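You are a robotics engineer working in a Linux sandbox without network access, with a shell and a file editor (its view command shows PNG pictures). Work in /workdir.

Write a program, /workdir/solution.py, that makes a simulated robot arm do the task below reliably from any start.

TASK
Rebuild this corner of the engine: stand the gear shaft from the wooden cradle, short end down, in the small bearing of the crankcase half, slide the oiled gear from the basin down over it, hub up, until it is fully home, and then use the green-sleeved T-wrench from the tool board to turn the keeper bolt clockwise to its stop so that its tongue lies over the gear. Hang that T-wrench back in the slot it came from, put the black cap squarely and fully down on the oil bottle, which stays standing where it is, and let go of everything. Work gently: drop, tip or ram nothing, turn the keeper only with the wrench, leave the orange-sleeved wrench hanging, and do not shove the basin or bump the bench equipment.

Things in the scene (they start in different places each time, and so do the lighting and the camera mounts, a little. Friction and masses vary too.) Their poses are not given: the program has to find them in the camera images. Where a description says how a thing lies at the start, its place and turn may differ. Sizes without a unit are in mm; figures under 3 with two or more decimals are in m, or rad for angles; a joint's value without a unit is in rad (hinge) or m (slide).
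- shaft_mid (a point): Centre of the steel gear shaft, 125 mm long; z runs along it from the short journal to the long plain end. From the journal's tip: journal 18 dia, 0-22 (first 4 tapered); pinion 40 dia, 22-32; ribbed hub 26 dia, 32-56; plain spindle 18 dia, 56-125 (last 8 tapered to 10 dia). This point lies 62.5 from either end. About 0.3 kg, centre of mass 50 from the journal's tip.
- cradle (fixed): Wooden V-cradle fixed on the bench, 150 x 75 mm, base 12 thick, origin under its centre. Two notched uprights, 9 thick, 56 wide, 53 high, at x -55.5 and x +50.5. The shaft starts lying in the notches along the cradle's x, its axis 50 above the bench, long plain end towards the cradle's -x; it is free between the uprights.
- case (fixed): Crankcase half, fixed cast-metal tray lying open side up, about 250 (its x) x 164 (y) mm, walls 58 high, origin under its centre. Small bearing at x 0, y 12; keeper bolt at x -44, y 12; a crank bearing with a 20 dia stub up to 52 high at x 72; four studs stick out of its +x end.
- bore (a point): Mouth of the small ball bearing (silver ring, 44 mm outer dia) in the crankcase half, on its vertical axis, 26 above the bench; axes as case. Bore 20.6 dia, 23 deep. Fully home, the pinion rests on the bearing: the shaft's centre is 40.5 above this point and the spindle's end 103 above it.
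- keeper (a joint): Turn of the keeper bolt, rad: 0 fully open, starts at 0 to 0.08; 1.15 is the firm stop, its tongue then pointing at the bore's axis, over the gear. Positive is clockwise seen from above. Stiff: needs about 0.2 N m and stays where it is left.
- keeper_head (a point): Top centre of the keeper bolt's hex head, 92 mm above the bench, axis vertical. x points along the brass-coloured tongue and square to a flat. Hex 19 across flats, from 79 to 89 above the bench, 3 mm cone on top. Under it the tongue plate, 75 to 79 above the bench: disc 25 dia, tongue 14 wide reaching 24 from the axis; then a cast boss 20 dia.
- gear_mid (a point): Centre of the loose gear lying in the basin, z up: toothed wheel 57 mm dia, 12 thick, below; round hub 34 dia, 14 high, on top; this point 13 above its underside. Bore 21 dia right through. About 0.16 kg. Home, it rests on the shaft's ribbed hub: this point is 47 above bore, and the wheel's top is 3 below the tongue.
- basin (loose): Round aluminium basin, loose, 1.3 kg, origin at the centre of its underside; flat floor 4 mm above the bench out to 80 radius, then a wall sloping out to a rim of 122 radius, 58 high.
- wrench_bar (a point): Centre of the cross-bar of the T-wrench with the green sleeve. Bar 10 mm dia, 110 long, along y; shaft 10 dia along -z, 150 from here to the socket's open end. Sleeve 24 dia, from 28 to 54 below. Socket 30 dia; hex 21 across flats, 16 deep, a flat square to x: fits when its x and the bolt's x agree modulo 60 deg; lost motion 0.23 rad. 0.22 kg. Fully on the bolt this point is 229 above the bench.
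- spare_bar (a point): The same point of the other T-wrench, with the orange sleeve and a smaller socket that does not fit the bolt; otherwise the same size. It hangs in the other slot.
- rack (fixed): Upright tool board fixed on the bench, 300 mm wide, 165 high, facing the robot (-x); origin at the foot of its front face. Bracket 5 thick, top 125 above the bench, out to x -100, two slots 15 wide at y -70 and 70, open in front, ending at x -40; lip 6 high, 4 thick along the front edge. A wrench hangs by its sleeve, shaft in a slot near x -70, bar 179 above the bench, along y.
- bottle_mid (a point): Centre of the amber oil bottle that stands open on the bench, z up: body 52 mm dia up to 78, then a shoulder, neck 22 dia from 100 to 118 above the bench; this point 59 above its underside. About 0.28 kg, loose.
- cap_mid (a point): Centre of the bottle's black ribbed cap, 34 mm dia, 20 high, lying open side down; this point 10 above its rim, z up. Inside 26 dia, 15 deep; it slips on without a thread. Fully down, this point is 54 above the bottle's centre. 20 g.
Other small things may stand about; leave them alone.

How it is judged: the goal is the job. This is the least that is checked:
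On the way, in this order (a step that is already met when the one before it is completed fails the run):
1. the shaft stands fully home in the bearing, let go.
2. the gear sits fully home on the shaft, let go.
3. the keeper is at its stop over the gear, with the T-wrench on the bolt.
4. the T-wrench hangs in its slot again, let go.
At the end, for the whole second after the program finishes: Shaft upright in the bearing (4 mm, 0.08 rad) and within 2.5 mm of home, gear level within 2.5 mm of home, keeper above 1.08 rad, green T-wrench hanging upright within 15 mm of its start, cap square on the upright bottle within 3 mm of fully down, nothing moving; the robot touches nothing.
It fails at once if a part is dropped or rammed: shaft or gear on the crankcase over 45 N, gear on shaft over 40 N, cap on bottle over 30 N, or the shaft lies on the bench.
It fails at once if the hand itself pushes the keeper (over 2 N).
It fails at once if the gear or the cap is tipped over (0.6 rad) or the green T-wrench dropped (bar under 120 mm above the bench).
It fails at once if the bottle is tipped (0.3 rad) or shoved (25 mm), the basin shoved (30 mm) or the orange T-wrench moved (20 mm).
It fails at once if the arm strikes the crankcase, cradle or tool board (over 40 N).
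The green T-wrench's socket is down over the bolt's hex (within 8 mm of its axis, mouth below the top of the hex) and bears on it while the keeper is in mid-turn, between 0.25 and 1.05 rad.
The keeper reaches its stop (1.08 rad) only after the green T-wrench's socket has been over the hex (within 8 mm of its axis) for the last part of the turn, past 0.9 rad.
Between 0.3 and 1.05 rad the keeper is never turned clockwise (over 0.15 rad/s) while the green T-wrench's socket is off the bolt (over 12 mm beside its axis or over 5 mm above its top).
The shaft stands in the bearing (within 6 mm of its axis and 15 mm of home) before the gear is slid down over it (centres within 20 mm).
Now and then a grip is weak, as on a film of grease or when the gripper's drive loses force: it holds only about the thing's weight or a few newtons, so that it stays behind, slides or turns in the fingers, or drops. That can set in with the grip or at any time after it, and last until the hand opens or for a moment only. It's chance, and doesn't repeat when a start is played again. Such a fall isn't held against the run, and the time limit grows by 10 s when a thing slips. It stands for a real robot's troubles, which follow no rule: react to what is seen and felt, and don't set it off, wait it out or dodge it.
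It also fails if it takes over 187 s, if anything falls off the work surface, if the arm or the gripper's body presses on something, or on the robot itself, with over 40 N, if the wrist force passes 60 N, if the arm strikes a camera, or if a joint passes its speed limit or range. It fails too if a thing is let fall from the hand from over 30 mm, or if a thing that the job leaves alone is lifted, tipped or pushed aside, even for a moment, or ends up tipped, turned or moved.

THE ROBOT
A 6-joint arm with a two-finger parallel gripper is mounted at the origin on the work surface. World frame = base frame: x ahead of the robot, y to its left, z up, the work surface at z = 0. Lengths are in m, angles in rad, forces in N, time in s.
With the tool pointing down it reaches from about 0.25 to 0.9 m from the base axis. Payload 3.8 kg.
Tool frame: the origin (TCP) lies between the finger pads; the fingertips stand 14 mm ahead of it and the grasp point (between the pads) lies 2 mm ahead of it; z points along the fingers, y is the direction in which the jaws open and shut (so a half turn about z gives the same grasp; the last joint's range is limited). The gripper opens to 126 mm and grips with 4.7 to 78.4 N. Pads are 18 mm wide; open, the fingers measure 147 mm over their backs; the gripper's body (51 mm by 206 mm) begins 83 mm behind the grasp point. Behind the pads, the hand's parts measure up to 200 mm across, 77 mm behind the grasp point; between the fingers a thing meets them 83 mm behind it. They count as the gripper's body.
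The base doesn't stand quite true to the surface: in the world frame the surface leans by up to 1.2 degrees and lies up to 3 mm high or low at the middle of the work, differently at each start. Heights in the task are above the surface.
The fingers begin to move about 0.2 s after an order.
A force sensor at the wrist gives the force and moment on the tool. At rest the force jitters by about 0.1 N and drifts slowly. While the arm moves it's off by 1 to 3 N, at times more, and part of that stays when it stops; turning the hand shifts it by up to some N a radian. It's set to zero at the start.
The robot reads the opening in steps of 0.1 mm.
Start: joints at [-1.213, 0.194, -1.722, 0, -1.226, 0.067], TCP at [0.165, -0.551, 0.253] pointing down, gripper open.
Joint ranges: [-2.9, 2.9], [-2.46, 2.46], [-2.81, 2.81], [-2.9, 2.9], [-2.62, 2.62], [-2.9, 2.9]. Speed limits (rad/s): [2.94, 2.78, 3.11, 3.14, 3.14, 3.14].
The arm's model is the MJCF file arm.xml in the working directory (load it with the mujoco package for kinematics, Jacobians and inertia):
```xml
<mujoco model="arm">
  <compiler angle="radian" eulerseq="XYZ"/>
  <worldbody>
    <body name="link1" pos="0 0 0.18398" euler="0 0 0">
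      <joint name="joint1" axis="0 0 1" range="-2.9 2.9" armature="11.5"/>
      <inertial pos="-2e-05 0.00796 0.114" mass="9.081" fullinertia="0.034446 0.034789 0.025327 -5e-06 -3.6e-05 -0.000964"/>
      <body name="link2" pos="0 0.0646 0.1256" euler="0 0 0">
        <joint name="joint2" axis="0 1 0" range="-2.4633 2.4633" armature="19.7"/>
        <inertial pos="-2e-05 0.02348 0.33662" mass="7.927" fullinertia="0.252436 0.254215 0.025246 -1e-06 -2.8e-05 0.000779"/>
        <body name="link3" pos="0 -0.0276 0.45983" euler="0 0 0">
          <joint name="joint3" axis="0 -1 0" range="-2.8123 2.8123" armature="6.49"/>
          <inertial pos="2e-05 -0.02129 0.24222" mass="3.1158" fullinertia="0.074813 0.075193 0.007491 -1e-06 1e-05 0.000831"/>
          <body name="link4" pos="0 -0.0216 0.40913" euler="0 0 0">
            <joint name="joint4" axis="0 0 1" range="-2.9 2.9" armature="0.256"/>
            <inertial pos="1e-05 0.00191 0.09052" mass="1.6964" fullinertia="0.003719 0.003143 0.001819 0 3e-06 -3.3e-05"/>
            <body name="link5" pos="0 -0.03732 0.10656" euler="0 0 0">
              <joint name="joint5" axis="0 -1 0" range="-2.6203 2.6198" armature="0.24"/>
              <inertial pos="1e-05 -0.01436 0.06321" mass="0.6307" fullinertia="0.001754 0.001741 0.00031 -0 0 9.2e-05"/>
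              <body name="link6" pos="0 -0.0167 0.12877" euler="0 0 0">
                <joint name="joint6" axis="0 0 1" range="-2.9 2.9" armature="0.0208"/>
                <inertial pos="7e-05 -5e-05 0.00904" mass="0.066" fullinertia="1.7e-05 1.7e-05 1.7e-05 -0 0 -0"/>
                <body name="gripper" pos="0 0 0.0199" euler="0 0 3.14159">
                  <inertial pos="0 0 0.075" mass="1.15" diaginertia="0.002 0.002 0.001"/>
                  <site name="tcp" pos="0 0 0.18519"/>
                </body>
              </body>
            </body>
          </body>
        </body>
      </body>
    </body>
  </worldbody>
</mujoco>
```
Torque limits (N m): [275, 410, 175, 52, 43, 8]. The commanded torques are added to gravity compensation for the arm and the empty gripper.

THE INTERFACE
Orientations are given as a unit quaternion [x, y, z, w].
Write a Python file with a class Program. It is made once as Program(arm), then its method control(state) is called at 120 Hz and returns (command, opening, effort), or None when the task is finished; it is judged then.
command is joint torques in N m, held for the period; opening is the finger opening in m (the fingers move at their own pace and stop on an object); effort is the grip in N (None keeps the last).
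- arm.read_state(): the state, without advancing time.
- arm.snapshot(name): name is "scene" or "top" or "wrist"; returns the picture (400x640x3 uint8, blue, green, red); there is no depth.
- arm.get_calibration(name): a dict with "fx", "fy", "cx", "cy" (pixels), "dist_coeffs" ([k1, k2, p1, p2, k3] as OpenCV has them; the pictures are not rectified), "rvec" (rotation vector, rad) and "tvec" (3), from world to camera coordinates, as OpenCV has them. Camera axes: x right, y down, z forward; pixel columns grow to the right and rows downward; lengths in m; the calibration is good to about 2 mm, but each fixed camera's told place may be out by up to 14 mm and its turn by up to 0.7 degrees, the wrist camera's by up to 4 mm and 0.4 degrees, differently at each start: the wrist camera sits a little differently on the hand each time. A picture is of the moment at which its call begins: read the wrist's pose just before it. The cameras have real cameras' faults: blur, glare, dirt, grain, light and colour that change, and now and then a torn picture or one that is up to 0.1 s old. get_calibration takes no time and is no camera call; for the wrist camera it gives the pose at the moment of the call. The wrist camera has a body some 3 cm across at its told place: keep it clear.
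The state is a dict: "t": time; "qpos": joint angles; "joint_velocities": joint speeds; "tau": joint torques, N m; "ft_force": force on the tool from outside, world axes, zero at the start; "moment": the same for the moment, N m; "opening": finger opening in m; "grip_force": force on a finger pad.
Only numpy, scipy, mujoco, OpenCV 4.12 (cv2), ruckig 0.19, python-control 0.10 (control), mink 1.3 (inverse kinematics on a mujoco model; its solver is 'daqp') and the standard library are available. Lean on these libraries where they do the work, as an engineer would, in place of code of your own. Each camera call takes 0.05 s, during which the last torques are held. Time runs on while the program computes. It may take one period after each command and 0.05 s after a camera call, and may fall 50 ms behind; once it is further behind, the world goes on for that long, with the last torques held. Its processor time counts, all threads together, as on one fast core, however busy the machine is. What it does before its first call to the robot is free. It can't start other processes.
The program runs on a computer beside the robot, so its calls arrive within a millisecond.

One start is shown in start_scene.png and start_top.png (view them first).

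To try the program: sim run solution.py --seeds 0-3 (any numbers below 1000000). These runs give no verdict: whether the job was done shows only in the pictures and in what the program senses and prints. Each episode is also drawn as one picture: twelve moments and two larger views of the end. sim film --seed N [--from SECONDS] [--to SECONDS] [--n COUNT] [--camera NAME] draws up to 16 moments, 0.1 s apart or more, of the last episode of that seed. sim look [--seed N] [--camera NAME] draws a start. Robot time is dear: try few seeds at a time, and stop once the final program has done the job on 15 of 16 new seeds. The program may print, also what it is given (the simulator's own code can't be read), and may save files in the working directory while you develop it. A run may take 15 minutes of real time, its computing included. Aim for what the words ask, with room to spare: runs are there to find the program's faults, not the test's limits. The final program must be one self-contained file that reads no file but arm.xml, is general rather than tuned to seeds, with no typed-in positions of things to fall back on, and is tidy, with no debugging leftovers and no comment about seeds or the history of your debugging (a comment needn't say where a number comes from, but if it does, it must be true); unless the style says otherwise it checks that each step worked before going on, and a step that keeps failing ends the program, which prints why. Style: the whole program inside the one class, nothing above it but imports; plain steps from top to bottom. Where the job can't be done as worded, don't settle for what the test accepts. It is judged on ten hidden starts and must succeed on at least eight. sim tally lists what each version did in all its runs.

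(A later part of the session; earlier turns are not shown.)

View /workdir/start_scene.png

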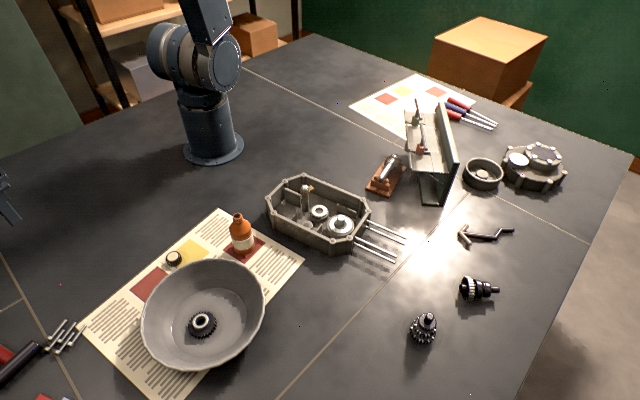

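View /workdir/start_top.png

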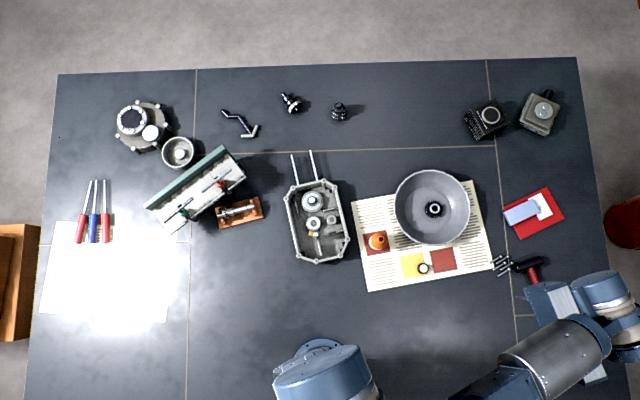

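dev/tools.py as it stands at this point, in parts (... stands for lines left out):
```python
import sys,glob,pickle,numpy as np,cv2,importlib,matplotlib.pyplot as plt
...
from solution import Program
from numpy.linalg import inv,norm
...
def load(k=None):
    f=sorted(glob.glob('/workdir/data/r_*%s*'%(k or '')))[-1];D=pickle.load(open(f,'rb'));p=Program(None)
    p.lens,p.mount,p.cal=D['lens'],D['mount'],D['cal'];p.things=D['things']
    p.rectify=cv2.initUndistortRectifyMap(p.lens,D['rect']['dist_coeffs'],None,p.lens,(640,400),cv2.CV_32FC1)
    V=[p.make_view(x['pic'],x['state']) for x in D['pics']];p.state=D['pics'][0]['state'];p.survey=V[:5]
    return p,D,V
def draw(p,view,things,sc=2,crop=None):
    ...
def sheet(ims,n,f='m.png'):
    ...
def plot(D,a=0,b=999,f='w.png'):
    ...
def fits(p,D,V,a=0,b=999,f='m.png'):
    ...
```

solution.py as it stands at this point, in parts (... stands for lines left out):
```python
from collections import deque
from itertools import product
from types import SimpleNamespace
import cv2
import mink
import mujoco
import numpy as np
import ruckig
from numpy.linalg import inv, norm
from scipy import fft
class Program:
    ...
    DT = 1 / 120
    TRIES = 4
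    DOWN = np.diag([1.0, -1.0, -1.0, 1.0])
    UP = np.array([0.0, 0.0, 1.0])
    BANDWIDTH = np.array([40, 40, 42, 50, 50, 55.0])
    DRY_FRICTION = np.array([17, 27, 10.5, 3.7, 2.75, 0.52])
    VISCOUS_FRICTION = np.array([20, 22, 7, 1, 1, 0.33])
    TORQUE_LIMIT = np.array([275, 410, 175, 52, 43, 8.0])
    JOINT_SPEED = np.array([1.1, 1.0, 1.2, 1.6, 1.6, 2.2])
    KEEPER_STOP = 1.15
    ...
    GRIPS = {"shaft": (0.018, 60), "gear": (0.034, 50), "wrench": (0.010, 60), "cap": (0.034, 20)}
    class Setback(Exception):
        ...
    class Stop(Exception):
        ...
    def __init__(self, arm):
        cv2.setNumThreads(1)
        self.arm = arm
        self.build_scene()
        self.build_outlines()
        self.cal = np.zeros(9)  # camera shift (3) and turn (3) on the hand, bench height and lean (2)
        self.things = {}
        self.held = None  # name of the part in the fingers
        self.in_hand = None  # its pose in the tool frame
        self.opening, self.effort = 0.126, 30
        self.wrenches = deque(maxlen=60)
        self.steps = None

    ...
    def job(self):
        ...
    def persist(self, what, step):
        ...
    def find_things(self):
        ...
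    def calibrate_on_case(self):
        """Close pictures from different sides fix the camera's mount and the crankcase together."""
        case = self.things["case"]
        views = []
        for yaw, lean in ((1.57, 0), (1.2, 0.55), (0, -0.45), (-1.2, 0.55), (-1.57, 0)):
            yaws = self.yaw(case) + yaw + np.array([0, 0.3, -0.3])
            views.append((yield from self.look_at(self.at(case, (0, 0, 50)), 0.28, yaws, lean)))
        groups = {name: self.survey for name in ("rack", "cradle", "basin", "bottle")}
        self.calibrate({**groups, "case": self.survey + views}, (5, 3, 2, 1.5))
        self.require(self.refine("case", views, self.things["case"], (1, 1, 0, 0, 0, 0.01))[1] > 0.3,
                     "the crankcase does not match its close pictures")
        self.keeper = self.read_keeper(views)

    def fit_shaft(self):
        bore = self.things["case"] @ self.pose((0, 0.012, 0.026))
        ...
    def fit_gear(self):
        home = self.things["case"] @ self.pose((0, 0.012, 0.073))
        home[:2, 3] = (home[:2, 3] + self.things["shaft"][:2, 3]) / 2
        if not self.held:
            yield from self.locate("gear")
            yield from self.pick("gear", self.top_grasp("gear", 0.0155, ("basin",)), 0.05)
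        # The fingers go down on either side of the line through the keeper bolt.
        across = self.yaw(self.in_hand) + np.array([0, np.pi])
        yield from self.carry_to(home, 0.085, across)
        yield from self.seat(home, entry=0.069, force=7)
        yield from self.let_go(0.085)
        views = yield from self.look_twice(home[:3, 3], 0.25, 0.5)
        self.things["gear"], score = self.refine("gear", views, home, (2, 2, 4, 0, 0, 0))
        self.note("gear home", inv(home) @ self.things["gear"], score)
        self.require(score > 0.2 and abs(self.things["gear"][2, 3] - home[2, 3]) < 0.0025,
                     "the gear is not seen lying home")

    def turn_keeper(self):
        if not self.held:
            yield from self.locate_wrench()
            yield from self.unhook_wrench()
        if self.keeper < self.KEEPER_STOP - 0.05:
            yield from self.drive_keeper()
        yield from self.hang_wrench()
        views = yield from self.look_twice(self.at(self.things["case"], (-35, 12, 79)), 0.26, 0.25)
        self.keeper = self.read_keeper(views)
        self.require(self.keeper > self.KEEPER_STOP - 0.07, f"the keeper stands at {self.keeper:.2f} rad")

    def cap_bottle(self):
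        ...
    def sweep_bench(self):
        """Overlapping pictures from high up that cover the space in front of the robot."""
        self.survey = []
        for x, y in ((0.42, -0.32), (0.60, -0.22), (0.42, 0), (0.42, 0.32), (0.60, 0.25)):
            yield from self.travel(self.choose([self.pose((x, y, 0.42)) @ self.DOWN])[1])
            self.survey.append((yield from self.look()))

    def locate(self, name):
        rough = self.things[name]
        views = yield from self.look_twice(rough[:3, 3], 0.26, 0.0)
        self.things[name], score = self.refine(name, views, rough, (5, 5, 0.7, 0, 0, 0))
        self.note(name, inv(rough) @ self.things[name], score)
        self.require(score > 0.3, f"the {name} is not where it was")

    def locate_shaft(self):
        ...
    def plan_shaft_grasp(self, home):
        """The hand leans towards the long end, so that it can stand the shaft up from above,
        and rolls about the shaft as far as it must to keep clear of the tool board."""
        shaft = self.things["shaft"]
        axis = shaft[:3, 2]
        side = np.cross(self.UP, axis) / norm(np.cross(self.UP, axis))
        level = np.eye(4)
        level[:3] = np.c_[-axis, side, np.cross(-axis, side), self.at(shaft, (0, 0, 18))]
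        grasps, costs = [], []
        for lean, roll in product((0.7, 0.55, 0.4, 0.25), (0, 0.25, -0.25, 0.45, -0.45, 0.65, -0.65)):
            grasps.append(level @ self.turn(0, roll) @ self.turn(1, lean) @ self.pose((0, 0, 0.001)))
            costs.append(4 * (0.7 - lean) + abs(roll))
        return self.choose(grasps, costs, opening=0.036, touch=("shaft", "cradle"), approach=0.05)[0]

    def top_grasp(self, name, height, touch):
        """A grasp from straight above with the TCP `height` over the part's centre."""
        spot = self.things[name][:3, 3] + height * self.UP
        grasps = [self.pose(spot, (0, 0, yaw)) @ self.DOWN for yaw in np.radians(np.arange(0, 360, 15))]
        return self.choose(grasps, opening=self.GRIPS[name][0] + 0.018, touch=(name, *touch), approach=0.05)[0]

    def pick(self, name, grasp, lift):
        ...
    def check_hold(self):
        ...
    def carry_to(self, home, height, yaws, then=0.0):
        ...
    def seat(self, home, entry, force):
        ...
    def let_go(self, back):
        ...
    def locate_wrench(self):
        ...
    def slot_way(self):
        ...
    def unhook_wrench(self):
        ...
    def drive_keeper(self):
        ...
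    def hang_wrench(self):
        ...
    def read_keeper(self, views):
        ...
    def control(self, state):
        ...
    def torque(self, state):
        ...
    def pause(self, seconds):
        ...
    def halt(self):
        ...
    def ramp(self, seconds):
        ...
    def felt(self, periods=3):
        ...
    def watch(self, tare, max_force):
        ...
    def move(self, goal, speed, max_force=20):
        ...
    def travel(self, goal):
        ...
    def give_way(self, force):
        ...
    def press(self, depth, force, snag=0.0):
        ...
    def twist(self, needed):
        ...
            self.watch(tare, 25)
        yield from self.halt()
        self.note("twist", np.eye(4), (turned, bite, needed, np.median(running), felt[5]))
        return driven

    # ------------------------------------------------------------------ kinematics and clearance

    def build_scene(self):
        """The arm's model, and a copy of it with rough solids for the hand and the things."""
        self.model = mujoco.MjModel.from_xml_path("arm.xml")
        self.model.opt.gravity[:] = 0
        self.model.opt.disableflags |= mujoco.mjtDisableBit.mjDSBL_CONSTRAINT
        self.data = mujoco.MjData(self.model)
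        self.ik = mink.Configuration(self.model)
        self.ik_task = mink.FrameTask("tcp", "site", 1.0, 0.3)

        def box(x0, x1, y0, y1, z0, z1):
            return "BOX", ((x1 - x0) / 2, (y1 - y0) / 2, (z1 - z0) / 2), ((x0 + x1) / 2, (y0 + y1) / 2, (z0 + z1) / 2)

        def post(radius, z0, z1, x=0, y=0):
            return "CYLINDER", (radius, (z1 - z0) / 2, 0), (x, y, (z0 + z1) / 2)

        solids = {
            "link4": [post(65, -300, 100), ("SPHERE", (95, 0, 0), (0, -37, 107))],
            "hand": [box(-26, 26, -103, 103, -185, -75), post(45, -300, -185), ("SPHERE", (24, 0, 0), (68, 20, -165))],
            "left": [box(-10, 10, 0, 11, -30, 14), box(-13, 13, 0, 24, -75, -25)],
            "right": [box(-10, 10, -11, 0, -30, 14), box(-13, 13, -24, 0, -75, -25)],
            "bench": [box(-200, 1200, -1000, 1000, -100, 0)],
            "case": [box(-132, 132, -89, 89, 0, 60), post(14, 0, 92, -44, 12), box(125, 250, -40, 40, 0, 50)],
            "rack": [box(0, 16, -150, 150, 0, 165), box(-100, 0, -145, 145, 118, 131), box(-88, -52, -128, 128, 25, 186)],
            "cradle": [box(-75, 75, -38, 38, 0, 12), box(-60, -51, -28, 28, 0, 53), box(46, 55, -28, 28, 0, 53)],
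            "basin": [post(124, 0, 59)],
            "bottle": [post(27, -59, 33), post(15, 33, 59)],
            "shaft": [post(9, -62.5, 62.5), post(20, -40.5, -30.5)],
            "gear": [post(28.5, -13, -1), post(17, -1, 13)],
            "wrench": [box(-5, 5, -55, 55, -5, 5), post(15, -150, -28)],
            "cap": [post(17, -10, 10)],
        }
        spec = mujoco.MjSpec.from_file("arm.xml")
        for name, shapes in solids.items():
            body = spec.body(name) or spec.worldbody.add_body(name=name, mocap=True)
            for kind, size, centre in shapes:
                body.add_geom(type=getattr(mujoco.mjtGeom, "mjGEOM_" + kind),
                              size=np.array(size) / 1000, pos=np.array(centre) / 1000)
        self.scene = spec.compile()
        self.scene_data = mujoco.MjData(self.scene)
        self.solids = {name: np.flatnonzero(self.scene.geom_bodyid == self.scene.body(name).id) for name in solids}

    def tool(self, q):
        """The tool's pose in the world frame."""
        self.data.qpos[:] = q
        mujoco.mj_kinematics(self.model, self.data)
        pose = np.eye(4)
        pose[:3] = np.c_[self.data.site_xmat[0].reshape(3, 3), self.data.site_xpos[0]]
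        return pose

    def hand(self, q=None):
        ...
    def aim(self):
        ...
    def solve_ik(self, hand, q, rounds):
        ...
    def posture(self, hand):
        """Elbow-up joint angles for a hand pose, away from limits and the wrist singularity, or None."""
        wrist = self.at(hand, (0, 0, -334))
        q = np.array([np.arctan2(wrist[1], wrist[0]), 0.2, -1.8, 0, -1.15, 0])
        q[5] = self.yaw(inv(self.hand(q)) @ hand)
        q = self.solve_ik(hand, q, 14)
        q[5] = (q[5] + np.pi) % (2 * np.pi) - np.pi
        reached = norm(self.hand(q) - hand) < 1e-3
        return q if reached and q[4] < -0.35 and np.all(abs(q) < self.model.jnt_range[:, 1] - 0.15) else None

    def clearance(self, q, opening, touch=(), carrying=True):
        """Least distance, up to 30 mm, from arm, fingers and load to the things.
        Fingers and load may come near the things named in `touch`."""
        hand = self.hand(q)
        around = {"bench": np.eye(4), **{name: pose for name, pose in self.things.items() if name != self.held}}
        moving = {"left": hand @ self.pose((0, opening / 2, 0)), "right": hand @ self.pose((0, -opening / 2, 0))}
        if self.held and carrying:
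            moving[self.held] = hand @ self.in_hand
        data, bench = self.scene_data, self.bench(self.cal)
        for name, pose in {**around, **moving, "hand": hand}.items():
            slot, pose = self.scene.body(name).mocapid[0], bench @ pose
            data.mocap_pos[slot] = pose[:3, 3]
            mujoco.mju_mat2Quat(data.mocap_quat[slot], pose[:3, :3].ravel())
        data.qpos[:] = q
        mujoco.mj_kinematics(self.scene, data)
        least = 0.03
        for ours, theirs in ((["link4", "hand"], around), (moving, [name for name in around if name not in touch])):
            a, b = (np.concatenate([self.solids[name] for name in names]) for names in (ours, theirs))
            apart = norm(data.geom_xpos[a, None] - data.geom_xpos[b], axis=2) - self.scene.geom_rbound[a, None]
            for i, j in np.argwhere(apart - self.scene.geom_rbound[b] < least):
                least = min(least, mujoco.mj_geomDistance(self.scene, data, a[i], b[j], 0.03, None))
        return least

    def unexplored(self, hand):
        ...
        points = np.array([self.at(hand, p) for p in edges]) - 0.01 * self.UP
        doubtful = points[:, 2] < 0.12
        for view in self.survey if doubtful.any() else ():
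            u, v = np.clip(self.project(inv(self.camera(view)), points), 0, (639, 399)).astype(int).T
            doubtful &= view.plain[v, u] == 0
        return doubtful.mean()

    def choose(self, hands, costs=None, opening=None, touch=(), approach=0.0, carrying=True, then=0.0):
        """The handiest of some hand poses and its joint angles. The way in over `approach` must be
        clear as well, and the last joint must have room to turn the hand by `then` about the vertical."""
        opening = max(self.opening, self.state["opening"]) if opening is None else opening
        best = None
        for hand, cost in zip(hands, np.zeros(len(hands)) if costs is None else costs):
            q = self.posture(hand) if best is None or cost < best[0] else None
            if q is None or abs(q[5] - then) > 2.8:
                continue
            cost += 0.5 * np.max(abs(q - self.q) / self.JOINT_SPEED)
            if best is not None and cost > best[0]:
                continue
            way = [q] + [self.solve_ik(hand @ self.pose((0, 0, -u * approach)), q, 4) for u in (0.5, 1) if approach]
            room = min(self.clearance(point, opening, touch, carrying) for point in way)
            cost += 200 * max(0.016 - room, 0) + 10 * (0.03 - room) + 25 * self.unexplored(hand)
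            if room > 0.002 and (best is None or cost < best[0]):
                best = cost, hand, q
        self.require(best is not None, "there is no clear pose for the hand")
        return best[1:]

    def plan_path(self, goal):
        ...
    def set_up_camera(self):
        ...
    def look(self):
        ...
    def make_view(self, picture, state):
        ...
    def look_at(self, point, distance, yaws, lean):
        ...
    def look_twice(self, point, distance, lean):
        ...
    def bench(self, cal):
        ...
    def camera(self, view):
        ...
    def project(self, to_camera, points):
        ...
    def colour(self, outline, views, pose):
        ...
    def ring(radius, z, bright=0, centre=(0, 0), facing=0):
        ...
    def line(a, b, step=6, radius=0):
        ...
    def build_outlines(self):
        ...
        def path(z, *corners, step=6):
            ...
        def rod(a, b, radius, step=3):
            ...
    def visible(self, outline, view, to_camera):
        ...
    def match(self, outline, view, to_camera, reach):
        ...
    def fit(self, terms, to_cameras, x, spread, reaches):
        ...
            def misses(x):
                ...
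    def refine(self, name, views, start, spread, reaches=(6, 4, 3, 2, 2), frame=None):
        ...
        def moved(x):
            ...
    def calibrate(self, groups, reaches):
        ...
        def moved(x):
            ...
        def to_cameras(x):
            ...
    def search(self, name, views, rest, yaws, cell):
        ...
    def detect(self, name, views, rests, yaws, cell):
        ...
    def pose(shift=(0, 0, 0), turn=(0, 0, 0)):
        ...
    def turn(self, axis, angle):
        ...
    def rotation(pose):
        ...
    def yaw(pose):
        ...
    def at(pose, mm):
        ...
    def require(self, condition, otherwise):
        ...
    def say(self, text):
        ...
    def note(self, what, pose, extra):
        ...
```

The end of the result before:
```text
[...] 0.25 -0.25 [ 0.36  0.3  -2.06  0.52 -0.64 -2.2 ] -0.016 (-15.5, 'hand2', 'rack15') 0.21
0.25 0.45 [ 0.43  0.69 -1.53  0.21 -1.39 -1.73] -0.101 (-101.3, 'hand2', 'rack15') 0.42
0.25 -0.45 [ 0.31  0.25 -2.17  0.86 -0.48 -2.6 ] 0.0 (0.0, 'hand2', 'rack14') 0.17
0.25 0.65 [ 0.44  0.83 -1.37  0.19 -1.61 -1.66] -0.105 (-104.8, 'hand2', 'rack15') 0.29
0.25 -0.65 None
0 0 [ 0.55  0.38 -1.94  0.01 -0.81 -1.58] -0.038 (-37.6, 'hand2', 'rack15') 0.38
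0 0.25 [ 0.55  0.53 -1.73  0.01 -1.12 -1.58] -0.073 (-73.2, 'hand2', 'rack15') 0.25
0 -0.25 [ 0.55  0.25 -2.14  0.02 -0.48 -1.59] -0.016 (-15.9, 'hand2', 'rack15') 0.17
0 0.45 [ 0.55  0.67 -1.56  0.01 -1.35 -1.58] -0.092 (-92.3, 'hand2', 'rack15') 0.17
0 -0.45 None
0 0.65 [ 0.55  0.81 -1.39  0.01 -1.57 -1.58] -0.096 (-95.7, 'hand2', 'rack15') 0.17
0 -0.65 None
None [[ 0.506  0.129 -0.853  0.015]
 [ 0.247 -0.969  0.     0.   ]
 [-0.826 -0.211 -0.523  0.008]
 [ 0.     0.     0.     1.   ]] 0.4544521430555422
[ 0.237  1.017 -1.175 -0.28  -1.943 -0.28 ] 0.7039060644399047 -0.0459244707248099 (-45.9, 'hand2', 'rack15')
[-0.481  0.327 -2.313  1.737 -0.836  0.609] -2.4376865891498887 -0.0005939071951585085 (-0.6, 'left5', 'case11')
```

```bash
cd /workdir; cat > dev/t5.py <<'E'
import sys;sys.path.insert(0,'dev')
from tools import *
fs=sorted(glob.glob('data/r_*'));fig,ax=plt.subplots(len(fs),2,figsize=(20,3.6*len(fs)))
for f,a in zip(fs,ax):
    p,D,V=load(f[7:16]);X,Y=np.meshgrid(np.arange(.15,.8,.004),np.arange(-.55,.55,.004),indexing='ij');H=np.zeros(X.size);alive=np.ones(X.size,bool)
    for z in np.arange(.01,.14,.01):
        P=np.c_[X.ravel(),Y.ravel(),z+0*H];n=0*H
        for v in V[:10]:
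            u,w=np.clip(p.project(inv(p.camera(v)),P),0,(639,399)).astype(int).T;alive&=v.plain[w,u]==0;n+=v.free[w,u]
        H+=alive*.01*(n>1)
    a[0].imshow(H.reshape(X.shape),origin='lower',extent=(-.55,.55,.15,.8));a[0].invert_xaxis()
    a[1].imshow(np.hstack([(V[i].image[:310,:,::-1]**2*(1-.4*V[i].plain[:310,:,None])).clip(0,1) for i in (2,3)]))
plt.tight_layout();plt.savefig('m.png',dpi=80)
E
python dev/t5.py
```

View /workdir/m.png

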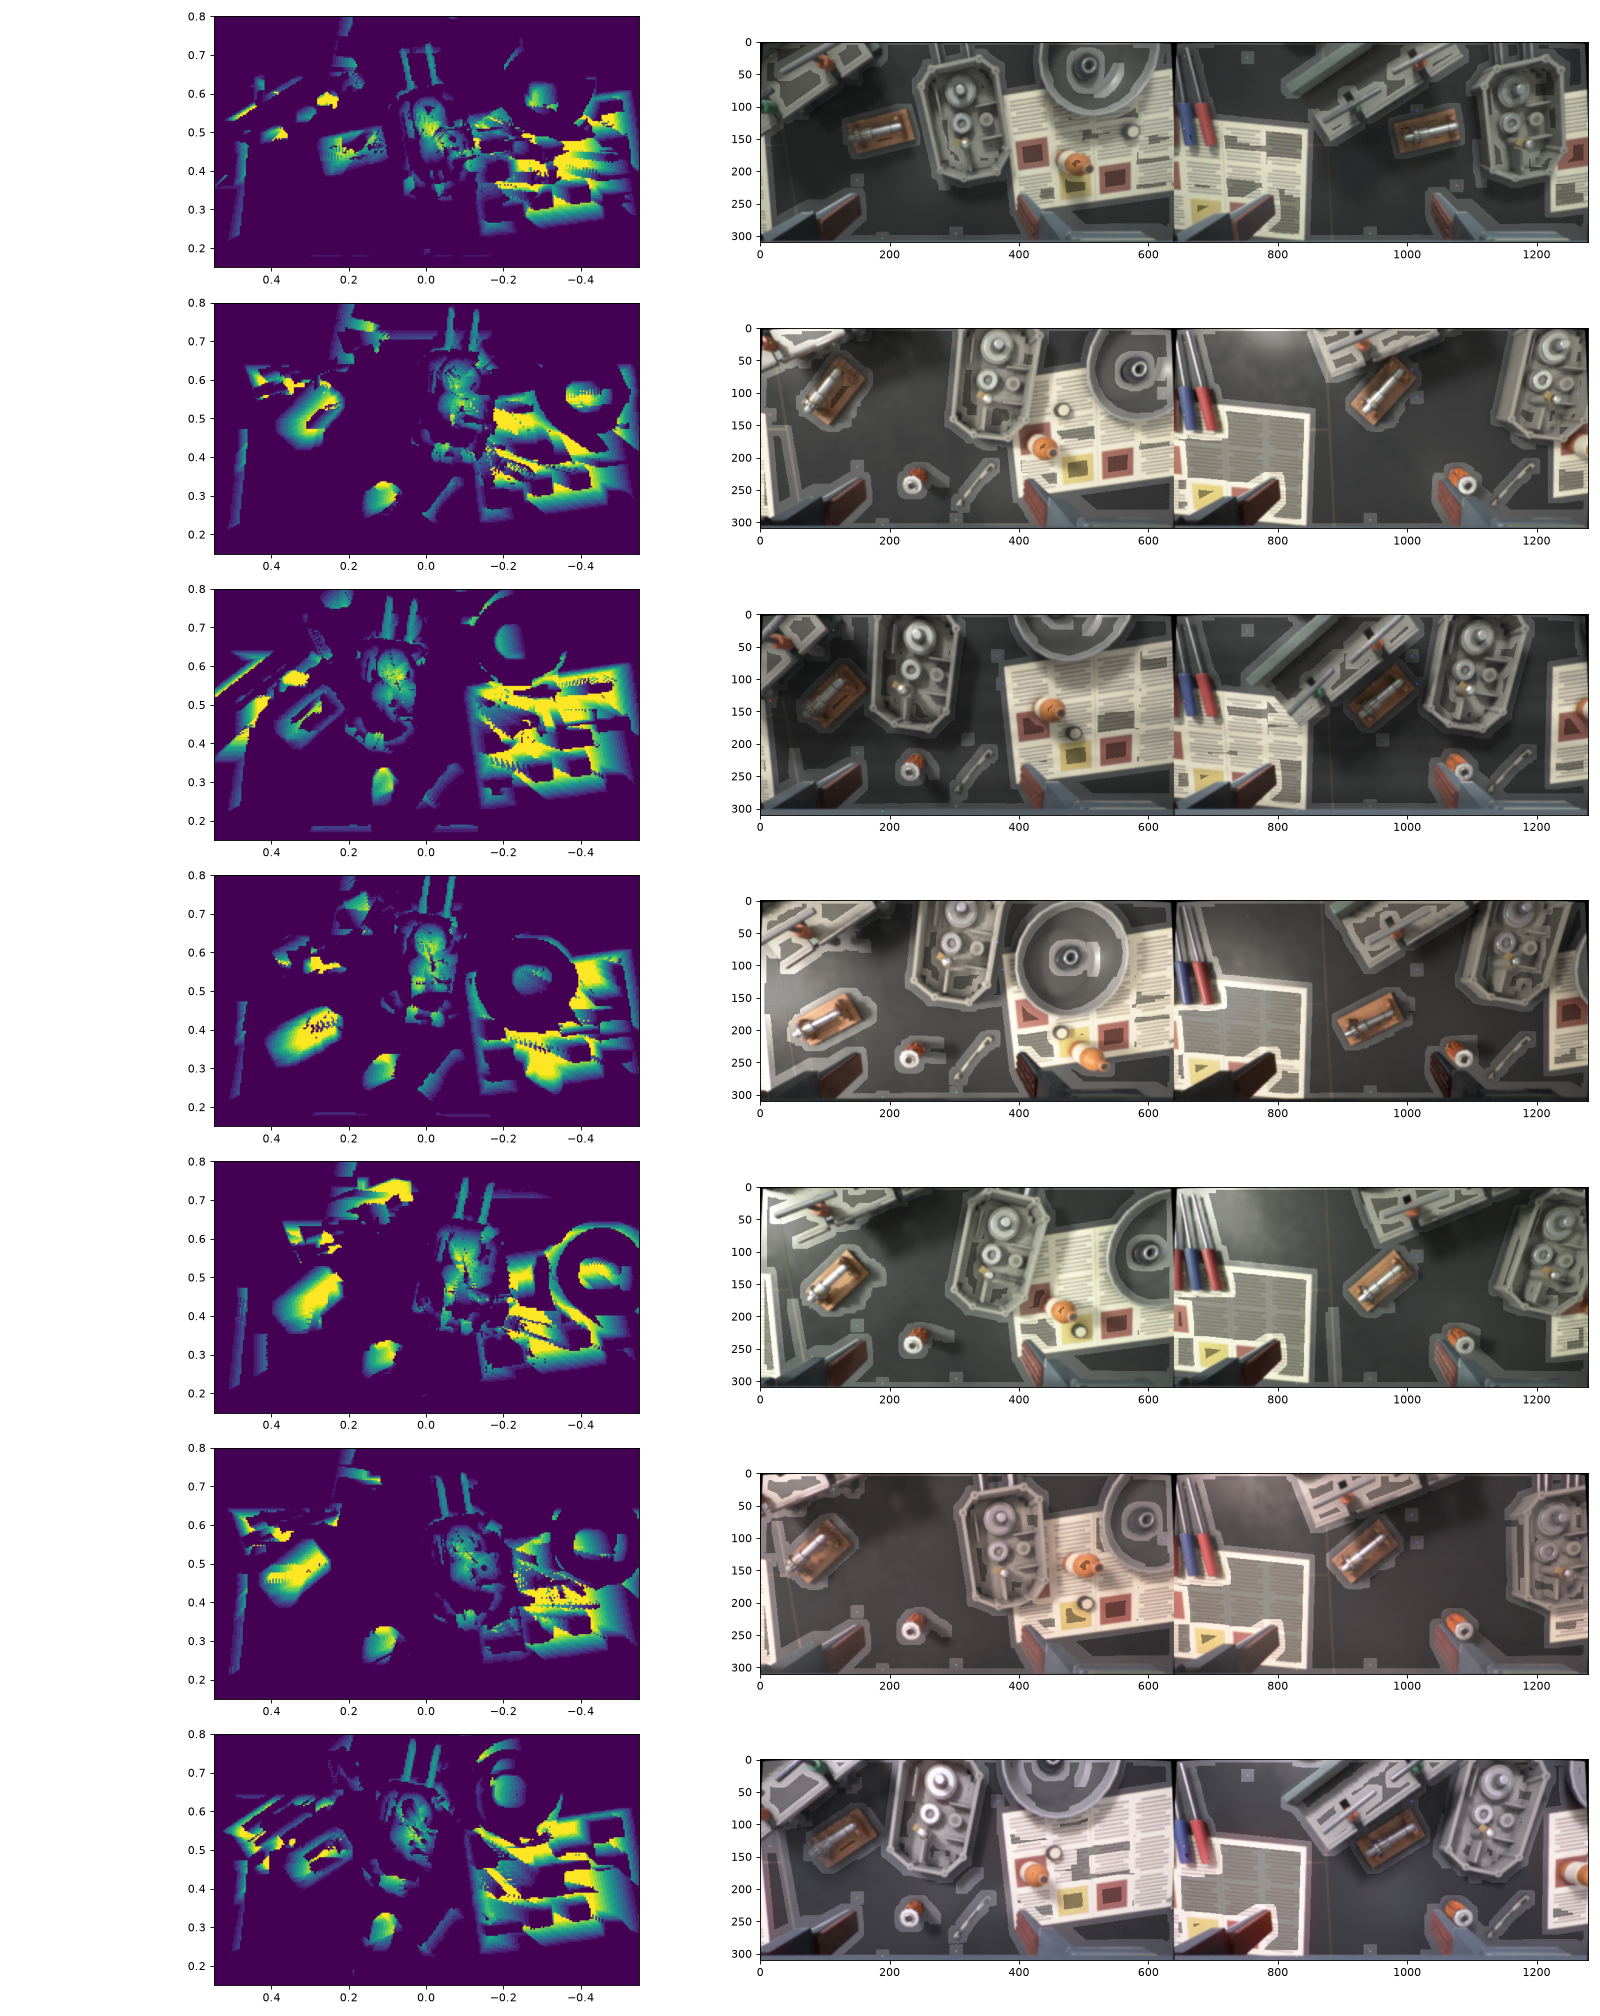

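```bash
cd /workdir; python - <<'E'
s=open('solution.py').read()
def cut(a,b,new):
    global s
    i=s.index(a);j=s.index(b,i);s=s[:i]+new+s[j:]
cut("    def build_scene(self):","    def tool(self, q):",'''    def build_solids(self):
        """Rough shapes for keeping clear: blocks (centre, half sizes, rounding of the upright edges)
        for the things, and points (place, radius) for whatever moves with the arm."""

        def box(x0, x1, y0, y1, z0, z1, rounding=0):
            return np.array([x0 + x1, y0 + y1, z0 + z1, x1 - x0, y1 - y0, z1 - z0, 2 * rounding]) / 2000

        def post(radius, z0, z1, x=0, y=0):
            return box(x - radius, x + radius, y - radius, y + radius, z0, z1, radius)

        def skin(*limits):
            sides = [np.linspace(lo, hi, 2 + int((hi - lo) / 13)) for lo, hi in zip(limits[::2], limits[1::2])]
            return [(*p, 0) for p in product(*sides) if any(v in (side[0], side[-1]) for v, side in zip(p, sides))]

        def beads(radius, a, b):
            return [(*p, radius) for p in np.linspace(a, b, 2 + int(norm(np.subtract(a, b)) / radius * 2))]

        def hoop(radius, z):
            return [(radius * np.cos(a), radius * np.sin(a), z, 0) for a in np.arange(16) * np.pi / 8]

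        self.blocks = {name: np.array(blocks) for name, blocks in {
            "bench": [box(-200, 1200, -1000, 1000, -100, 0)],
            "case": [box(-132, 132, -89, 89, 0, 60, 30), post(14, 0, 92, -44, 12), box(125, 250, -40, 40, 0, 50)],
            "rack": [box(0, 16, -150, 150, 0, 165), box(-100, 0, -145, 145, 118, 131), box(-88, -52, -128, 128, 173, 185),
                     box(-92, -50, 54, 86, 25, 155, 15), box(-92, -50, -86, -54, 25, 155, 15)],
            "cradle": [box(-75, 75, -38, 38, 0, 12), box(-60, -51, -28, 28, 0, 53), box(46, 55, -28, 28, 0, 53)],
            "basin": [post(124, 0, 59)],
            "bottle": [post(27, -59, 33), post(15, 33, 59)],
            "shaft": [post(9, -62.5, 62.5), post(20, -40.5, -30.5)],
            "gear": [post(28.5, -13, -1), post(17, -1, 13)],
            "wrench": [box(-5, 5, -55, 55, -5, 5), post(15, -150, -28)],
            "cap": [post(17, -10, 10)],
            "stray": [post(35, 0, 115)],
        }.items()}
        self.points = {name: np.array(points) / 1000 for name, points in {
            "forearm": beads(65, (0, 0, -300), (0, 0, 100)) + [(0, -37, 107, 95)],
            "hand": skin(-26, 26, -103, 103, -185, -75) + beads(45, (0, 0, -300), (0, 0, -210)) + [(68, 20, -165, 24)],
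            "finger": skin(-10, 10, 0, 11, -30, 14) + skin(-13, 13, 0, 24, -75, -25),
            "shaft": beads(9, (0, 0, -54), (0, 0, 54)) + hoop(20, -40) + hoop(20, -31),
            "gear": hoop(28.5, -13) + hoop(28.5, -1) + hoop(12, -13),
            "wrench": beads(5, (0, -50, 0), (0, 50, 0)) + beads(15, (0, 0, -135), (0, 0, -35)) + hoop(15, -150),
            "cap": hoop(17, -10) + hoop(17, 10),
        }.items()}

''')
s=s.replace("        self.build_scene()\n",'''        self.model = mujoco.MjModel.from_xml_path("arm.xml")
        self.model.opt.gravity[:] = 0  # the robot makes up for gravity itself
        self.model.opt.disableflags |= mujoco.mjtDisableBit.mjDSBL_CONSTRAINT
        self.data = mujoco.MjData(self.model)
        self.ik = mink.Configuration(self.model)
        self.ik_task = mink.FrameTask("tcp", "site", 1.0, 0.3)
        self.build_solids()
''').replace("        self.things = {}\n",'        self.things = {"bench": np.eye(4)}\n        self.strays = []\n')
cut("    def clearance(self","    def choose(",'''    def distance(self, points, name, pose):
        """Least distance from points (place, radius) to a thing's blocks; negative inside."""
        blocks = self.blocks[name][:, None]
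        out = abs((points[:, :3] - pose[:3, 3]) @ pose[:3, :3] - blocks[..., :3]) - blocks[..., 3:6]
        x, y, z = out[..., 0] + blocks[..., 6], out[..., 1] + blocks[..., 6], out[..., 2]
        side = np.hypot(np.maximum(x, 0), np.maximum(y, 0)) - blocks[..., 6]
        apart = np.hypot(np.maximum(side, 0), np.maximum(z, 0)) + np.minimum(np.maximum(side, z), 0)
        return np.min(apart - points[:, 3])

    def clearance(self, q, opening, touch=(), carrying=True):
        """Least distance, up to 30 mm, from arm, fingers and load to the things.
        Fingers and load may come near the things named in `touch`."""

        def placed(name, pose):
            return np.c_[self.points[name][:, :3] @ pose[:3, :3].T + pose[:3, 3], self.points[name][:, 3]]

        hand, link = self.hand(q), self.data.body("link4")
        forearm = inv(self.bench(self.cal))[:3] @ np.r_[np.c_[link.xmat.reshape(3, 3), link.xpos], [[0, 0, 0, 1]]]
        body = np.vstack([placed("hand", hand), placed("forearm", forearm)])
        ends = [placed("finger", hand @ self.turn(2, side) @ self.pose((0, opening / 2, 0))) for side in (0, np.pi)]
        if self.held and carrying:
            ends.append(placed(self.held, hand @ self.in_hand))
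        body, everything = (points[points[:, 2] - points[:, 3] < 0.22] for points in (body, np.vstack([body, *ends])))
        least = 0.03
        for name, pose in [*self.things.items(), *(("stray", pose) for pose in self.strays)]:
            points = body if name in touch else everything
            if name != self.held and len(points):
                least = min(least, self.distance(points, name, pose))
        return least

''')
s=s.replace(" + 25 * self.unexplored(hand)","")
s=s.replace('''        self.keeper = self.read_keeper(views)

    def fit_shaft''','''        self.keeper = self.read_keeper(views)
        self.find_strays(self.survey + views)

    def fit_shaft''')
s=s.replace('''    def locate(self, name):''','''    def find_strays(self, views):
        """Other small things that stand about: lone patches of bench over which no picture shows free space."""
        cell = 0.005
        x, y = np.meshgrid(np.arange(0.2, 0.85, cell), np.arange(-0.6, 0.6, cell), indexing="ij")
        filled, layers = np.ones(x.size, bool), []
        for z in (0.01, 0.03, 0.05, 0.07):
            seen = 0
            for view in views:
                pixels = self.project(inv(self.camera(view)), np.c_[x.ravel(), y.ravel(), np.full(x.size, z)])
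                u, v = np.clip(pixels, 0, (639, 399)).astype(int).T
                filled, seen = filled & (view.plain[v, u] == 0), seen + view.free[v, u]
            layers.append((filled & (seen > 1)).reshape(x.shape))
        count, patches = cv2.connectedComponents(cv2.dilate(layers[0].astype(np.uint8), np.ones((4, 4))))
        self.strays = []
        for patch in (patches == label for label in range(1, count)):
            tall = patch & layers[-1]
            if tall.sum() > 25 and patch.sum() < 600:
                spot = np.array([[x[tall].mean(), y[tall].mean(), 0.05, 0]])
                if all(self.distance(spot, *thing) > 0.045 for thing in self.things.items()):
                    self.strays.append(self.pose((*spot[0, :2], 0)))
                    self.note("stray", self.strays[-1], (int(tall.sum()), int(patch.sum())))

    def locate(self, name):''')
s=s.replace("across = self.yaw(self.in_hand) + np.array([0, np.pi])","across = np.array([0, np.pi]) - self.yaw(self.in_hand)")
cut("        grasps, costs = [], []\n        for lean, roll","    def top_grasp",'''        grasps, costs = [], []
        for lean, roll, flip in product((0.7, 0.55, 0.4, 0.27), (0, 0.2, -0.2, 0.35, -0.35, 0.5, -0.5, 0.62, -0.62), (0, 1)):
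            grasps.append(level @ self.turn(0, roll) @ self.turn(1, lean) @ self.turn(2, flip * np.pi) @ self.pose((0, 0, 0.001)))
            costs.append(3 * (0.7 - lean) + abs(roll) + 1.5 * flip)  # flipped, the camera sees less of the shaft
        return self.choose(grasps, costs, opening=0.036, touch=("shaft", "cradle"), approach=0.05)[0]

''')
s=s.replace("        for hand, cost in zip(hands, np.zeros(len(hands)) if costs is None else costs):","        for hand, cost in sorted(zip(hands, costs or [0] * len(hands)), key=lambda pair: pair[1]):")
s=s.replace("self.model.jnt_range[:, 1] - 0.15","self.model.jnt_range[:, 1] - 0.1")
open('solution.py','w').write(s)
E
cat > dev/kin.py <<'E'
# planning-only harness: perfect tracking, perception stubbed with the truth
import sys,time;sys.path.insert(0,'/workdir')
import numpy as np,pickle,glob
from numpy.linalg import inv,norm
from solution import Program
np.set_printoptions(precision=2,suppress=True,linewidth=200,legacy='1.25')
D=pickle.load(open(sorted(glob.glob('/workdir/data/r_*'))[0],'rb'))
def layout(p,r):
    P=lambda x,y,z=0,a=0:p.pose((x,y,z),(0,0,a));U=r.uniform
    def pts(n,T):
        o=[]
        for b in p.blocks[n]:
            for a in np.arange(32)*np.pi/16:
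                d=np.array([np.cos(a),np.sin(a)]);e=d*b[3] if b[6]==b[3] else d/abs(d).max()*b[3:5];o.append([*(T[:2,:2]@(b[:2]+e)+T[:2,3]),.03,0])
        return np.array(o)
    while 1:
        t=dict(case=P(U(.47,.57),U(-.1,.1),0,U(-.22,.22)),rack=P(U(.58,.7),U(.15,.42),0,U(.1,.72)),cradle=P(U(.33,.52),U(.17,.37),0,U(1.6,2.45)),basin=P(U(.5,.67),U(-.45,-.23)),bottle=P(U(.29,.52),U(-.33,-.15),.059),cap=P(U(.29,.47),U(-.43,-.23),.01))
        t['gear']=t['basin']@P(U(-.02,.02),U(-.02,.02),.017)
        rel=inv(t['rack'])@t['cradle']
        if rel[0,3]>-.148 or (r.random()<.6 and rel[0,3]<-.18): continue
        if norm(t['cap'][:2,3]-t['bottle'][:2,3])<.065 or min(norm(t[n][:2,3]-t['basin'][:2,3]) for n in('cap','bottle'))<.16: continue
        if min(p.distance(pts(n,t[n]),'case',t['case']) for n in ('rack','cradle','basin','bottle'))<.012: continue
        if p.distance(pts('cradle',t['cradle']),'rack',t['rack'])<.005: continue
        return t
class K(Program):
    def note(s,*a):pass
    def say(s,t):
        if 'setback' in t or 'giving' in t: s.msgs.append(s.cur+':'+t)
        else: s.cur=t[:18]
    def set_up_camera(s): s.mount=D['mount'];s.lens=D['lens']
    def look(s):
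        yield from s.pause(.25)
    def detect(s,n,*a): return s.truth[n]
    def calibrate(s,*a):pass
    def find_strays(s,v): s.strays=[s.pose((.295,.11,0))]
    def refine(s,n,v,start,*a,**k):
        if n=='shaft' and abs(start[2,2])<.1 and not s.held: return start,.6 if start[:3,2]@s.truth['cradle'][:3,0]<0 else .2
        return start,.6
    def colour(s,o,v,T): return np.array([0,.3*((inv(s.truth['rack'])@T)[1,3]*s.slot>0),0])
    def read_keeper(s,v): return getattr(s,'keeper',.04)
    def check_hold(s,*a,**k): yield from s.pause(.25)
    def press(s,d,*a,**k): yield from s.move(s.pose((0,0,-d))@s.aim(),.02)
    def twist(s,n):
        yield from s.move(s.aim()@s.turn(2,n+.4),.02);return n
    def torque(s,st): s.last_speed=(s.q-s.last_q)/s.DT;s.last_q=s.q;return None
    def pick(s,n,g,l):
        s.w=s.GRIPS[n][0]
        if n=='shaft':
            r=inv(g)@s.things[n];s.info='lean %.2f flip %d room %.0f q %s'%(np.arcsin(-r[2,2]),r[0,2]>0,1e3*s.clearance(s.posture(g),.036,('shaft','cradle')),s.posture(g)[3:])
        return (yield from super().pick(n,g,l))
    def let_go(s,b):
        s.info+=' %s %.0f'%(s.held,1e3*s.clearance(s.q,s.grip_width+.016,(),False));return (yield from super().let_go(b))
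    def read_state(s): return s.state
def run(seed,cls=K):
    p=cls(None);p.arm=p;r=np.random.default_rng(seed);p.truth=layout(p,r);p.slot=r.choice([-1,1]);p.msgs=[];p.info='';p.w=0
    q=np.array([-1.213,0.194,-1.722,0,-1.226,0.067]);t=0;vmax=0;qm=0;big=0
    while 1:
        st=dict(t=t,qpos=q,ft_force=np.zeros(3),moment=np.zeros(3),opening=max(p.opening,p.w),grip_force=p.effort*(p.opening==0))
        c=time.process_time();o=p.control(st);c=time.process_time()-c;big+=c*(c>.02)
        if o is None:break
        vmax=max(vmax,abs(p.q-q).max()*120);q=p.q.copy();t+=1/120;qm=max(qm,abs(q[5]))
    rel=inv(p.truth['rack'])@p.truth['cradle']
    return '%d t=%.0f cpu %.1f v=%.1f q6 %.2f rel %.0f %.0f %.2f | %s %s'%(seed,t,big,vmax,qm,rel[0,3]*1e3,rel[1,3]*1e3,p.yaw(rel),p.info,p.msgs[:2] or '')
if __name__=='__main__':
    from multiprocessing import Pool
    for l in Pool(4).imap(run,range(int(sys.argv[1]),int(sys.argv[2]))):print(l)
E
export OMP_NUM_THREADS=1 OPENBLAS_NUM_THREADS=1; time python dev/kin.py 0 48
```

```text
0 t=102 cpu 3.1 v=2.2 q6 2.76 rel -313 -21 1.75 | lean 0.70 flip 0 room 19 q [ 0.59 -1.24 -2.52] shaft 7 gear 14 wrench 0 cap 10 
1 t=114 cpu 3.7 v=2.2 q6 2.75 rel -227 51 1.24 | lean 0.70 flip 0 room 30 q [ 1.   -0.86 -2.25] shaft 7 gear 14 wrench 0 ['cap the bottle:setback: there is no clear pose for the hand', 'cap the bottle:setback: there is no clear pose for the hand']
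2 t=23 cpu 1.1 v=2.2 q6 2.34 rel -261 7 1.28 | lean 0.70 flip 0 room 16 q [ 0.59 -1.35 -1.95] ['stand the shaft in:setback: there is no clear pose for the hand', 'stand the shaft in:setback: there is no clear pose for the hand']
3 t=107 cpu 3.0 v=2.2 q6 2.79 rel -172 111 1.71 | lean 0.40 flip 0 room 14 q [ 1.09 -0.56 -2.79] shaft 9 gear 14 wrench 0 cap 10 
4 t=108 cpu 3.1 v=2.2 q6 2.52 rel -263 164 1.33 | lean 0.70 flip 0 room 14 q [ 0.6  -1.35 -1.94] shaft 7 gear 14 wrench 0 cap 10 
5 t=108 cpu 2.6 v=2.2 q6 2.66 rel -203 115 2.11 | lean 0.27 flip 0 room 16 q [ 0.64 -0.63 -2.41] shaft 3 gear 14 wrench 0 cap 10 
6 t=103 cpu 2.0 v=2.2 q6 2.72 rel -319 58 1.65 | lean 0.70 flip 0 room 19 q [ 0.74 -1.11 -2.4 ] shaft 7 gear 14 wrench 0 cap 10 
7 t=105 cpu 3.1 v=2.2 q6 2.73 rel -154 182 1.44 | lean 0.27 flip 0 room 20 q [ 1.   -0.45 -2.73] shaft 2 gear 14 wrench 0 cap 10 
8 t=102 cpu 2.0 v=2.2 q6 2.79 rel -205 49 1.58 | lean 0.55 flip 0 room 23 q [ 0.82 -0.96 -2.79] shaft 8 gear 14 wrench 0 cap 10 
9 t=24 cpu 2.3 v=2.2 q6 2.21 rel -167 -42 1.67 |  ['stand the shaft in:setback: there is no clear pose for the hand', 'stand the shaft in:setback: there is no clear pose for the hand']
10 t=106 cpu 2.3 v=2.2 q6 2.71 rel -172 163 1.08 | lean 0.40 flip 0 room 16 q [ 0.71 -0.6  -2.07] shaft 9 gear 14 wrench 0 ['cap the bottle:setback: there is no clear pose for the hand', 'cap the bottle:setback: there is no clear pose for the hand']
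11 t=103 cpu 1.9 v=2.2 q6 2.80 rel -249 80 1.85 | lean 0.70 flip 0 room 17 q [ 0.78 -1.08 -2.35] shaft 7 gear 14 wrench 0 cap 10 
12 t=107 cpu 1.8 v=2.2 q6 2.78 rel -306 178 1.51 | lean 0.70 flip 0 room 30 q [ 0.82 -1.04 -2.33] shaft 7 gear 14 wrench 0 cap 10 
13 t=105 cpu 3.4 v=2.2 q6 2.77 rel -219 -47 2.14 | lean 0.27 flip 0 room 11 q [ 0.44 -0.88 -2.57] shaft 2 gear 14 wrench 0 cap 10 
14 t=107 cpu 3.2 v=2.2 q6 2.73 rel -193 80 1.56 | lean 0.40 flip 0 room 19 q [ 0.84 -0.59 -2.4 ] shaft 9 gear 14 wrench 0 ['cap the bottle:setback: there is no clear pose for the hand', 'cap the bottle:setback: there is no clear pose for the hand']
15 t=105 cpu 2.0 v=2.2 q6 2.79 rel -266 -101 2.20 | lean 0.70 flip 0 room 27 q [ 0.71 -1.18 -2.75] shaft 7 gear 14 wrench 0 cap 10 
16 t=23 cpu 0.8 v=2.2 q6 2.31 rel -268 -72 1.80 | lean 0.27 flip 0 room 16 q [ 0.31 -1.01 -1.8 ] ['stand the shaft in:setback: there is no clear pose for the hand', 'stand the shaft in:setback: there is no clear pose for the hand']
17 t=101 cpu 2.0 v=2.2 q6 2.75 rel -157 -65 1.28 | lean 0.55 flip 0 room 11 q [ 1.03 -0.72 -2.67] shaft 8 gear 14 wrench 0 cap 10 
18 t=107 cpu 2.2 v=2.2 q6 2.51 rel -265 24 1.40 | lean 0.70 flip 0 room 30 q [ 0.8  -1.08 -2.29] shaft 7 gear 14 wrench 0 cap 10 
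19 t=103 cpu 1.8 v=2.2 q6 2.72 rel -321 77 1.66 | lean 0.70 flip 0 room 30 q [ 0.86 -1.   -2.31] shaft 7 gear 14 wrench 0 cap 10 
20 t=23 cpu 1.6 v=2.2 q6 2.28 rel -192 224 1.46 | lean 0.27 flip 0 room 15 q [ 0.7  -0.46 -2.28] ['stand the shaft in:setback: there is no clear pose for the hand', 'stand the shaft in:setback: there is no clear pose for the hand']
21 t=105 cpu 2.3 v=2.2 q6 2.66 rel -197 189 1.14 | lean 0.70 flip 0 room 23 q [ 1.06 -0.81 -2.19] shaft 7 gear 14 wrench 0 cap 10 
22 t=105 cpu 2.6 v=2.2 q6 2.47 rel -225 -62 1.96 | lean 0.40 flip 0 room 15 q [ 0.6  -0.86 -2.42] shaft 9 gear 14 wrench 0 cap 10 
23 t=23 cpu 2.6 v=2.2 q6 2.67 rel -195 52 1.59 | lean 0.70 flip 0 room 2 q [ 0.84 -1.05 -2.67] ['stand the shaft in:setback: there is no clear path for the arm', 'stand the shaft in:setback: there is no clear path for the arm']
24 t=25 cpu 3.0 v=2.2 q6 2.12 rel -153 45 2.20 |  ['stand the shaft in:setback: there is no clear pose for the hand', 'stand the shaft in:setback: there is no clear pose for the hand']
25 t=107 cpu 2.3 v=2.2 q6 2.64 rel -323 4 1.73 | lean 0.70 flip 0 room 20 q [ 0.65 -1.34 -1.9 ] shaft 7 gear 14 wrench 0 cap 10 
26 t=108 cpu 2.9 v=2.2 q6 2.79 rel -166 16 2.06 | lean 0.27 flip 1 room 13 q [ 1.36 -0.38  0.07] shaft 9 gear 14 wrench 0 cap 10 
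27 t=107 cpu 2.8 v=2.2 q6 2.63 rel -275 -189 1.63 | lean 0.70 flip 0 room 23 q [ 0.67 -1.25 -2.  ] shaft 7 gear 14 wrench 0 cap 10 
28 t=103 cpu 2.1 v=2.2 q6 2.79 rel -295 3 1.74 | lean 0.70 flip 0 room 23 q [ 0.55 -1.35 -2.1 ] shaft 7 gear 14 wrench 0 cap 10 
29 t=26 cpu 2.8 v=2.2 q6 2.20 rel -157 -118 2.20 | lean 0.55 flip 1 room 10 q [ 0.98 -1.04 -0.17] ['stand the shaft in:setback: there is no clear pose for the hand', 'stand the shaft in:setback: there is no clear pose for the hand']
30 t=101 cpu 1.9 v=2.2 q6 2.76 rel -309 18 1.30 | lean 0.70 flip 0 room 23 q [ 0.59 -1.31 -2.08] shaft 7 gear 14 wrench 0 cap 10 
31 t=107 cpu 2.2 v=2.2 q6 2.79 rel -236 -178 1.82 | lean 0.70 flip 0 room 23 q [ 0.56 -1.33 -2.1 ] shaft 7 gear 14 wrench 0 cap 10 
32 t=106 cpu 2.1 v=2.2 q6 2.66 rel -256 100 1.84 | lean 0.70 flip 0 room 24 q [ 0.75 -1.11 -2.39] shaft 7 gear 14 wrench 0 cap 10 
33 t=103 cpu 2.0 v=2.2 q6 2.75 rel -286 159 1.71 | lean 0.70 flip 0 room 23 q [ 0.56 -1.29 -2.27] shaft 7 gear 14 wrench 0 cap 10 
34 t=107 cpu 3.0 v=2.2 q6 2.73 rel -166 193 1.66 | lean 0.40 flip 0 room 16 q [ 1.27 -0.37 -2.73] shaft 9 gear 14 wrench 0 cap 10 
35 t=101 cpu 2.2 v=2.2 q6 2.77 rel -260 -14 1.35 | lean 0.70 flip 0 room 30 q [ 0.71 -1.15 -2.39] shaft 7 gear 14 wrench 0 cap 10 
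36 t=112 cpu 2.8 v=2.2 q6 2.80 rel -194 64 1.53 | lean 0.40 flip 0 room 10 q [ 0.92 -0.37 -2.19] shaft 9 gear 14 wrench 0 cap 10 
37 t=103 cpu 2.3 v=2.2 q6 2.71 rel -241 32 1.24 | lean 0.70 flip 0 room 22 q [ 0.99 -0.88 -2.26] shaft 7 gear 14 wrench 0 cap 10 
38 t=26 cpu 4.4 v=2.2 q6 2.26 rel -154 55 1.61 | lean 0.27 flip 0 room 12 q [ 1.01 -0.43 -2.73] ['stand the shaft in:setback: there is no clear path for the arm', 'stand the shaft in:setback: there is no clear path for the arm']
39 t=107 cpu 2.6 v=2.2 q6 2.69 rel -265 68 1.81 | lean 0.40 flip 0 room 21 q [ 0.3  -1.15 -2.16] shaft 9 gear 14 wrench 0 cap 10 
40 t=108 cpu 3.2 v=2.2 q6 2.67 rel -192 27 1.44 | lean 0.70 flip 0 room 11 q [ 0.82 -1.07 -2.67] shaft 7 gear 14 wrench 0 cap 10 
41 t=104 cpu 3.5 v=2.2 q6 2.71 rel -166 -89 2.10 | lean 0.27 flip 1 room 10 q [ 1.11 -0.66 -0.07] shaft 3 gear 14 wrench 0 cap 10 
42 t=109 cpu 2.5 v=2.2 q6 2.70 rel -222 -28 1.76 | lean 0.70 flip 0 room 4 q [ 0.81 -1.08 -2.7 ] shaft 7 gear 14 wrench 0 cap 10 
43 t=104 cpu 3.0 v=2.2 q6 2.63 rel -172 22 1.11 | lean 0.70 flip 0 room 18 q [ 1.23 -0.7  -2.48] shaft 7 gear 14 wrench 0 cap 10 
44 t=109 cpu 2.4 v=2.2 q6 2.62 rel -246 -26 1.47 | lean 0.70 flip 0 room 30 q [ 0.65 -1.25 -2.39] shaft 7 gear 14 wrench 0 cap 10 
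45 t=108 cpu 2.2 v=2.2 q6 2.78 rel -163 109 1.36 | lean 0.40 flip 0 room 21 q [ 1.14 -0.5  -2.78] shaft 9 gear 14 wrench 0 cap 10 
46 t=104 cpu 1.7 v=2.2 q6 2.69 rel -367 26 1.67 | lean 0.70 flip 0 room 20 q [ 0.68 -1.23 -2.03] shaft 7 gear 14 wrench 0 cap 10 
47 t=103 cpu 2.2 v=2.2 q6 2.75 rel -343 117 1.46 | lean 0.70 flip 0 room 20 q [ 0.54 -1.42 -1.97] shaft 7 gear 14 wrench 0 cap 10 

real	1m4.583s
user	3m57.608s
sys	0m1.677s
```

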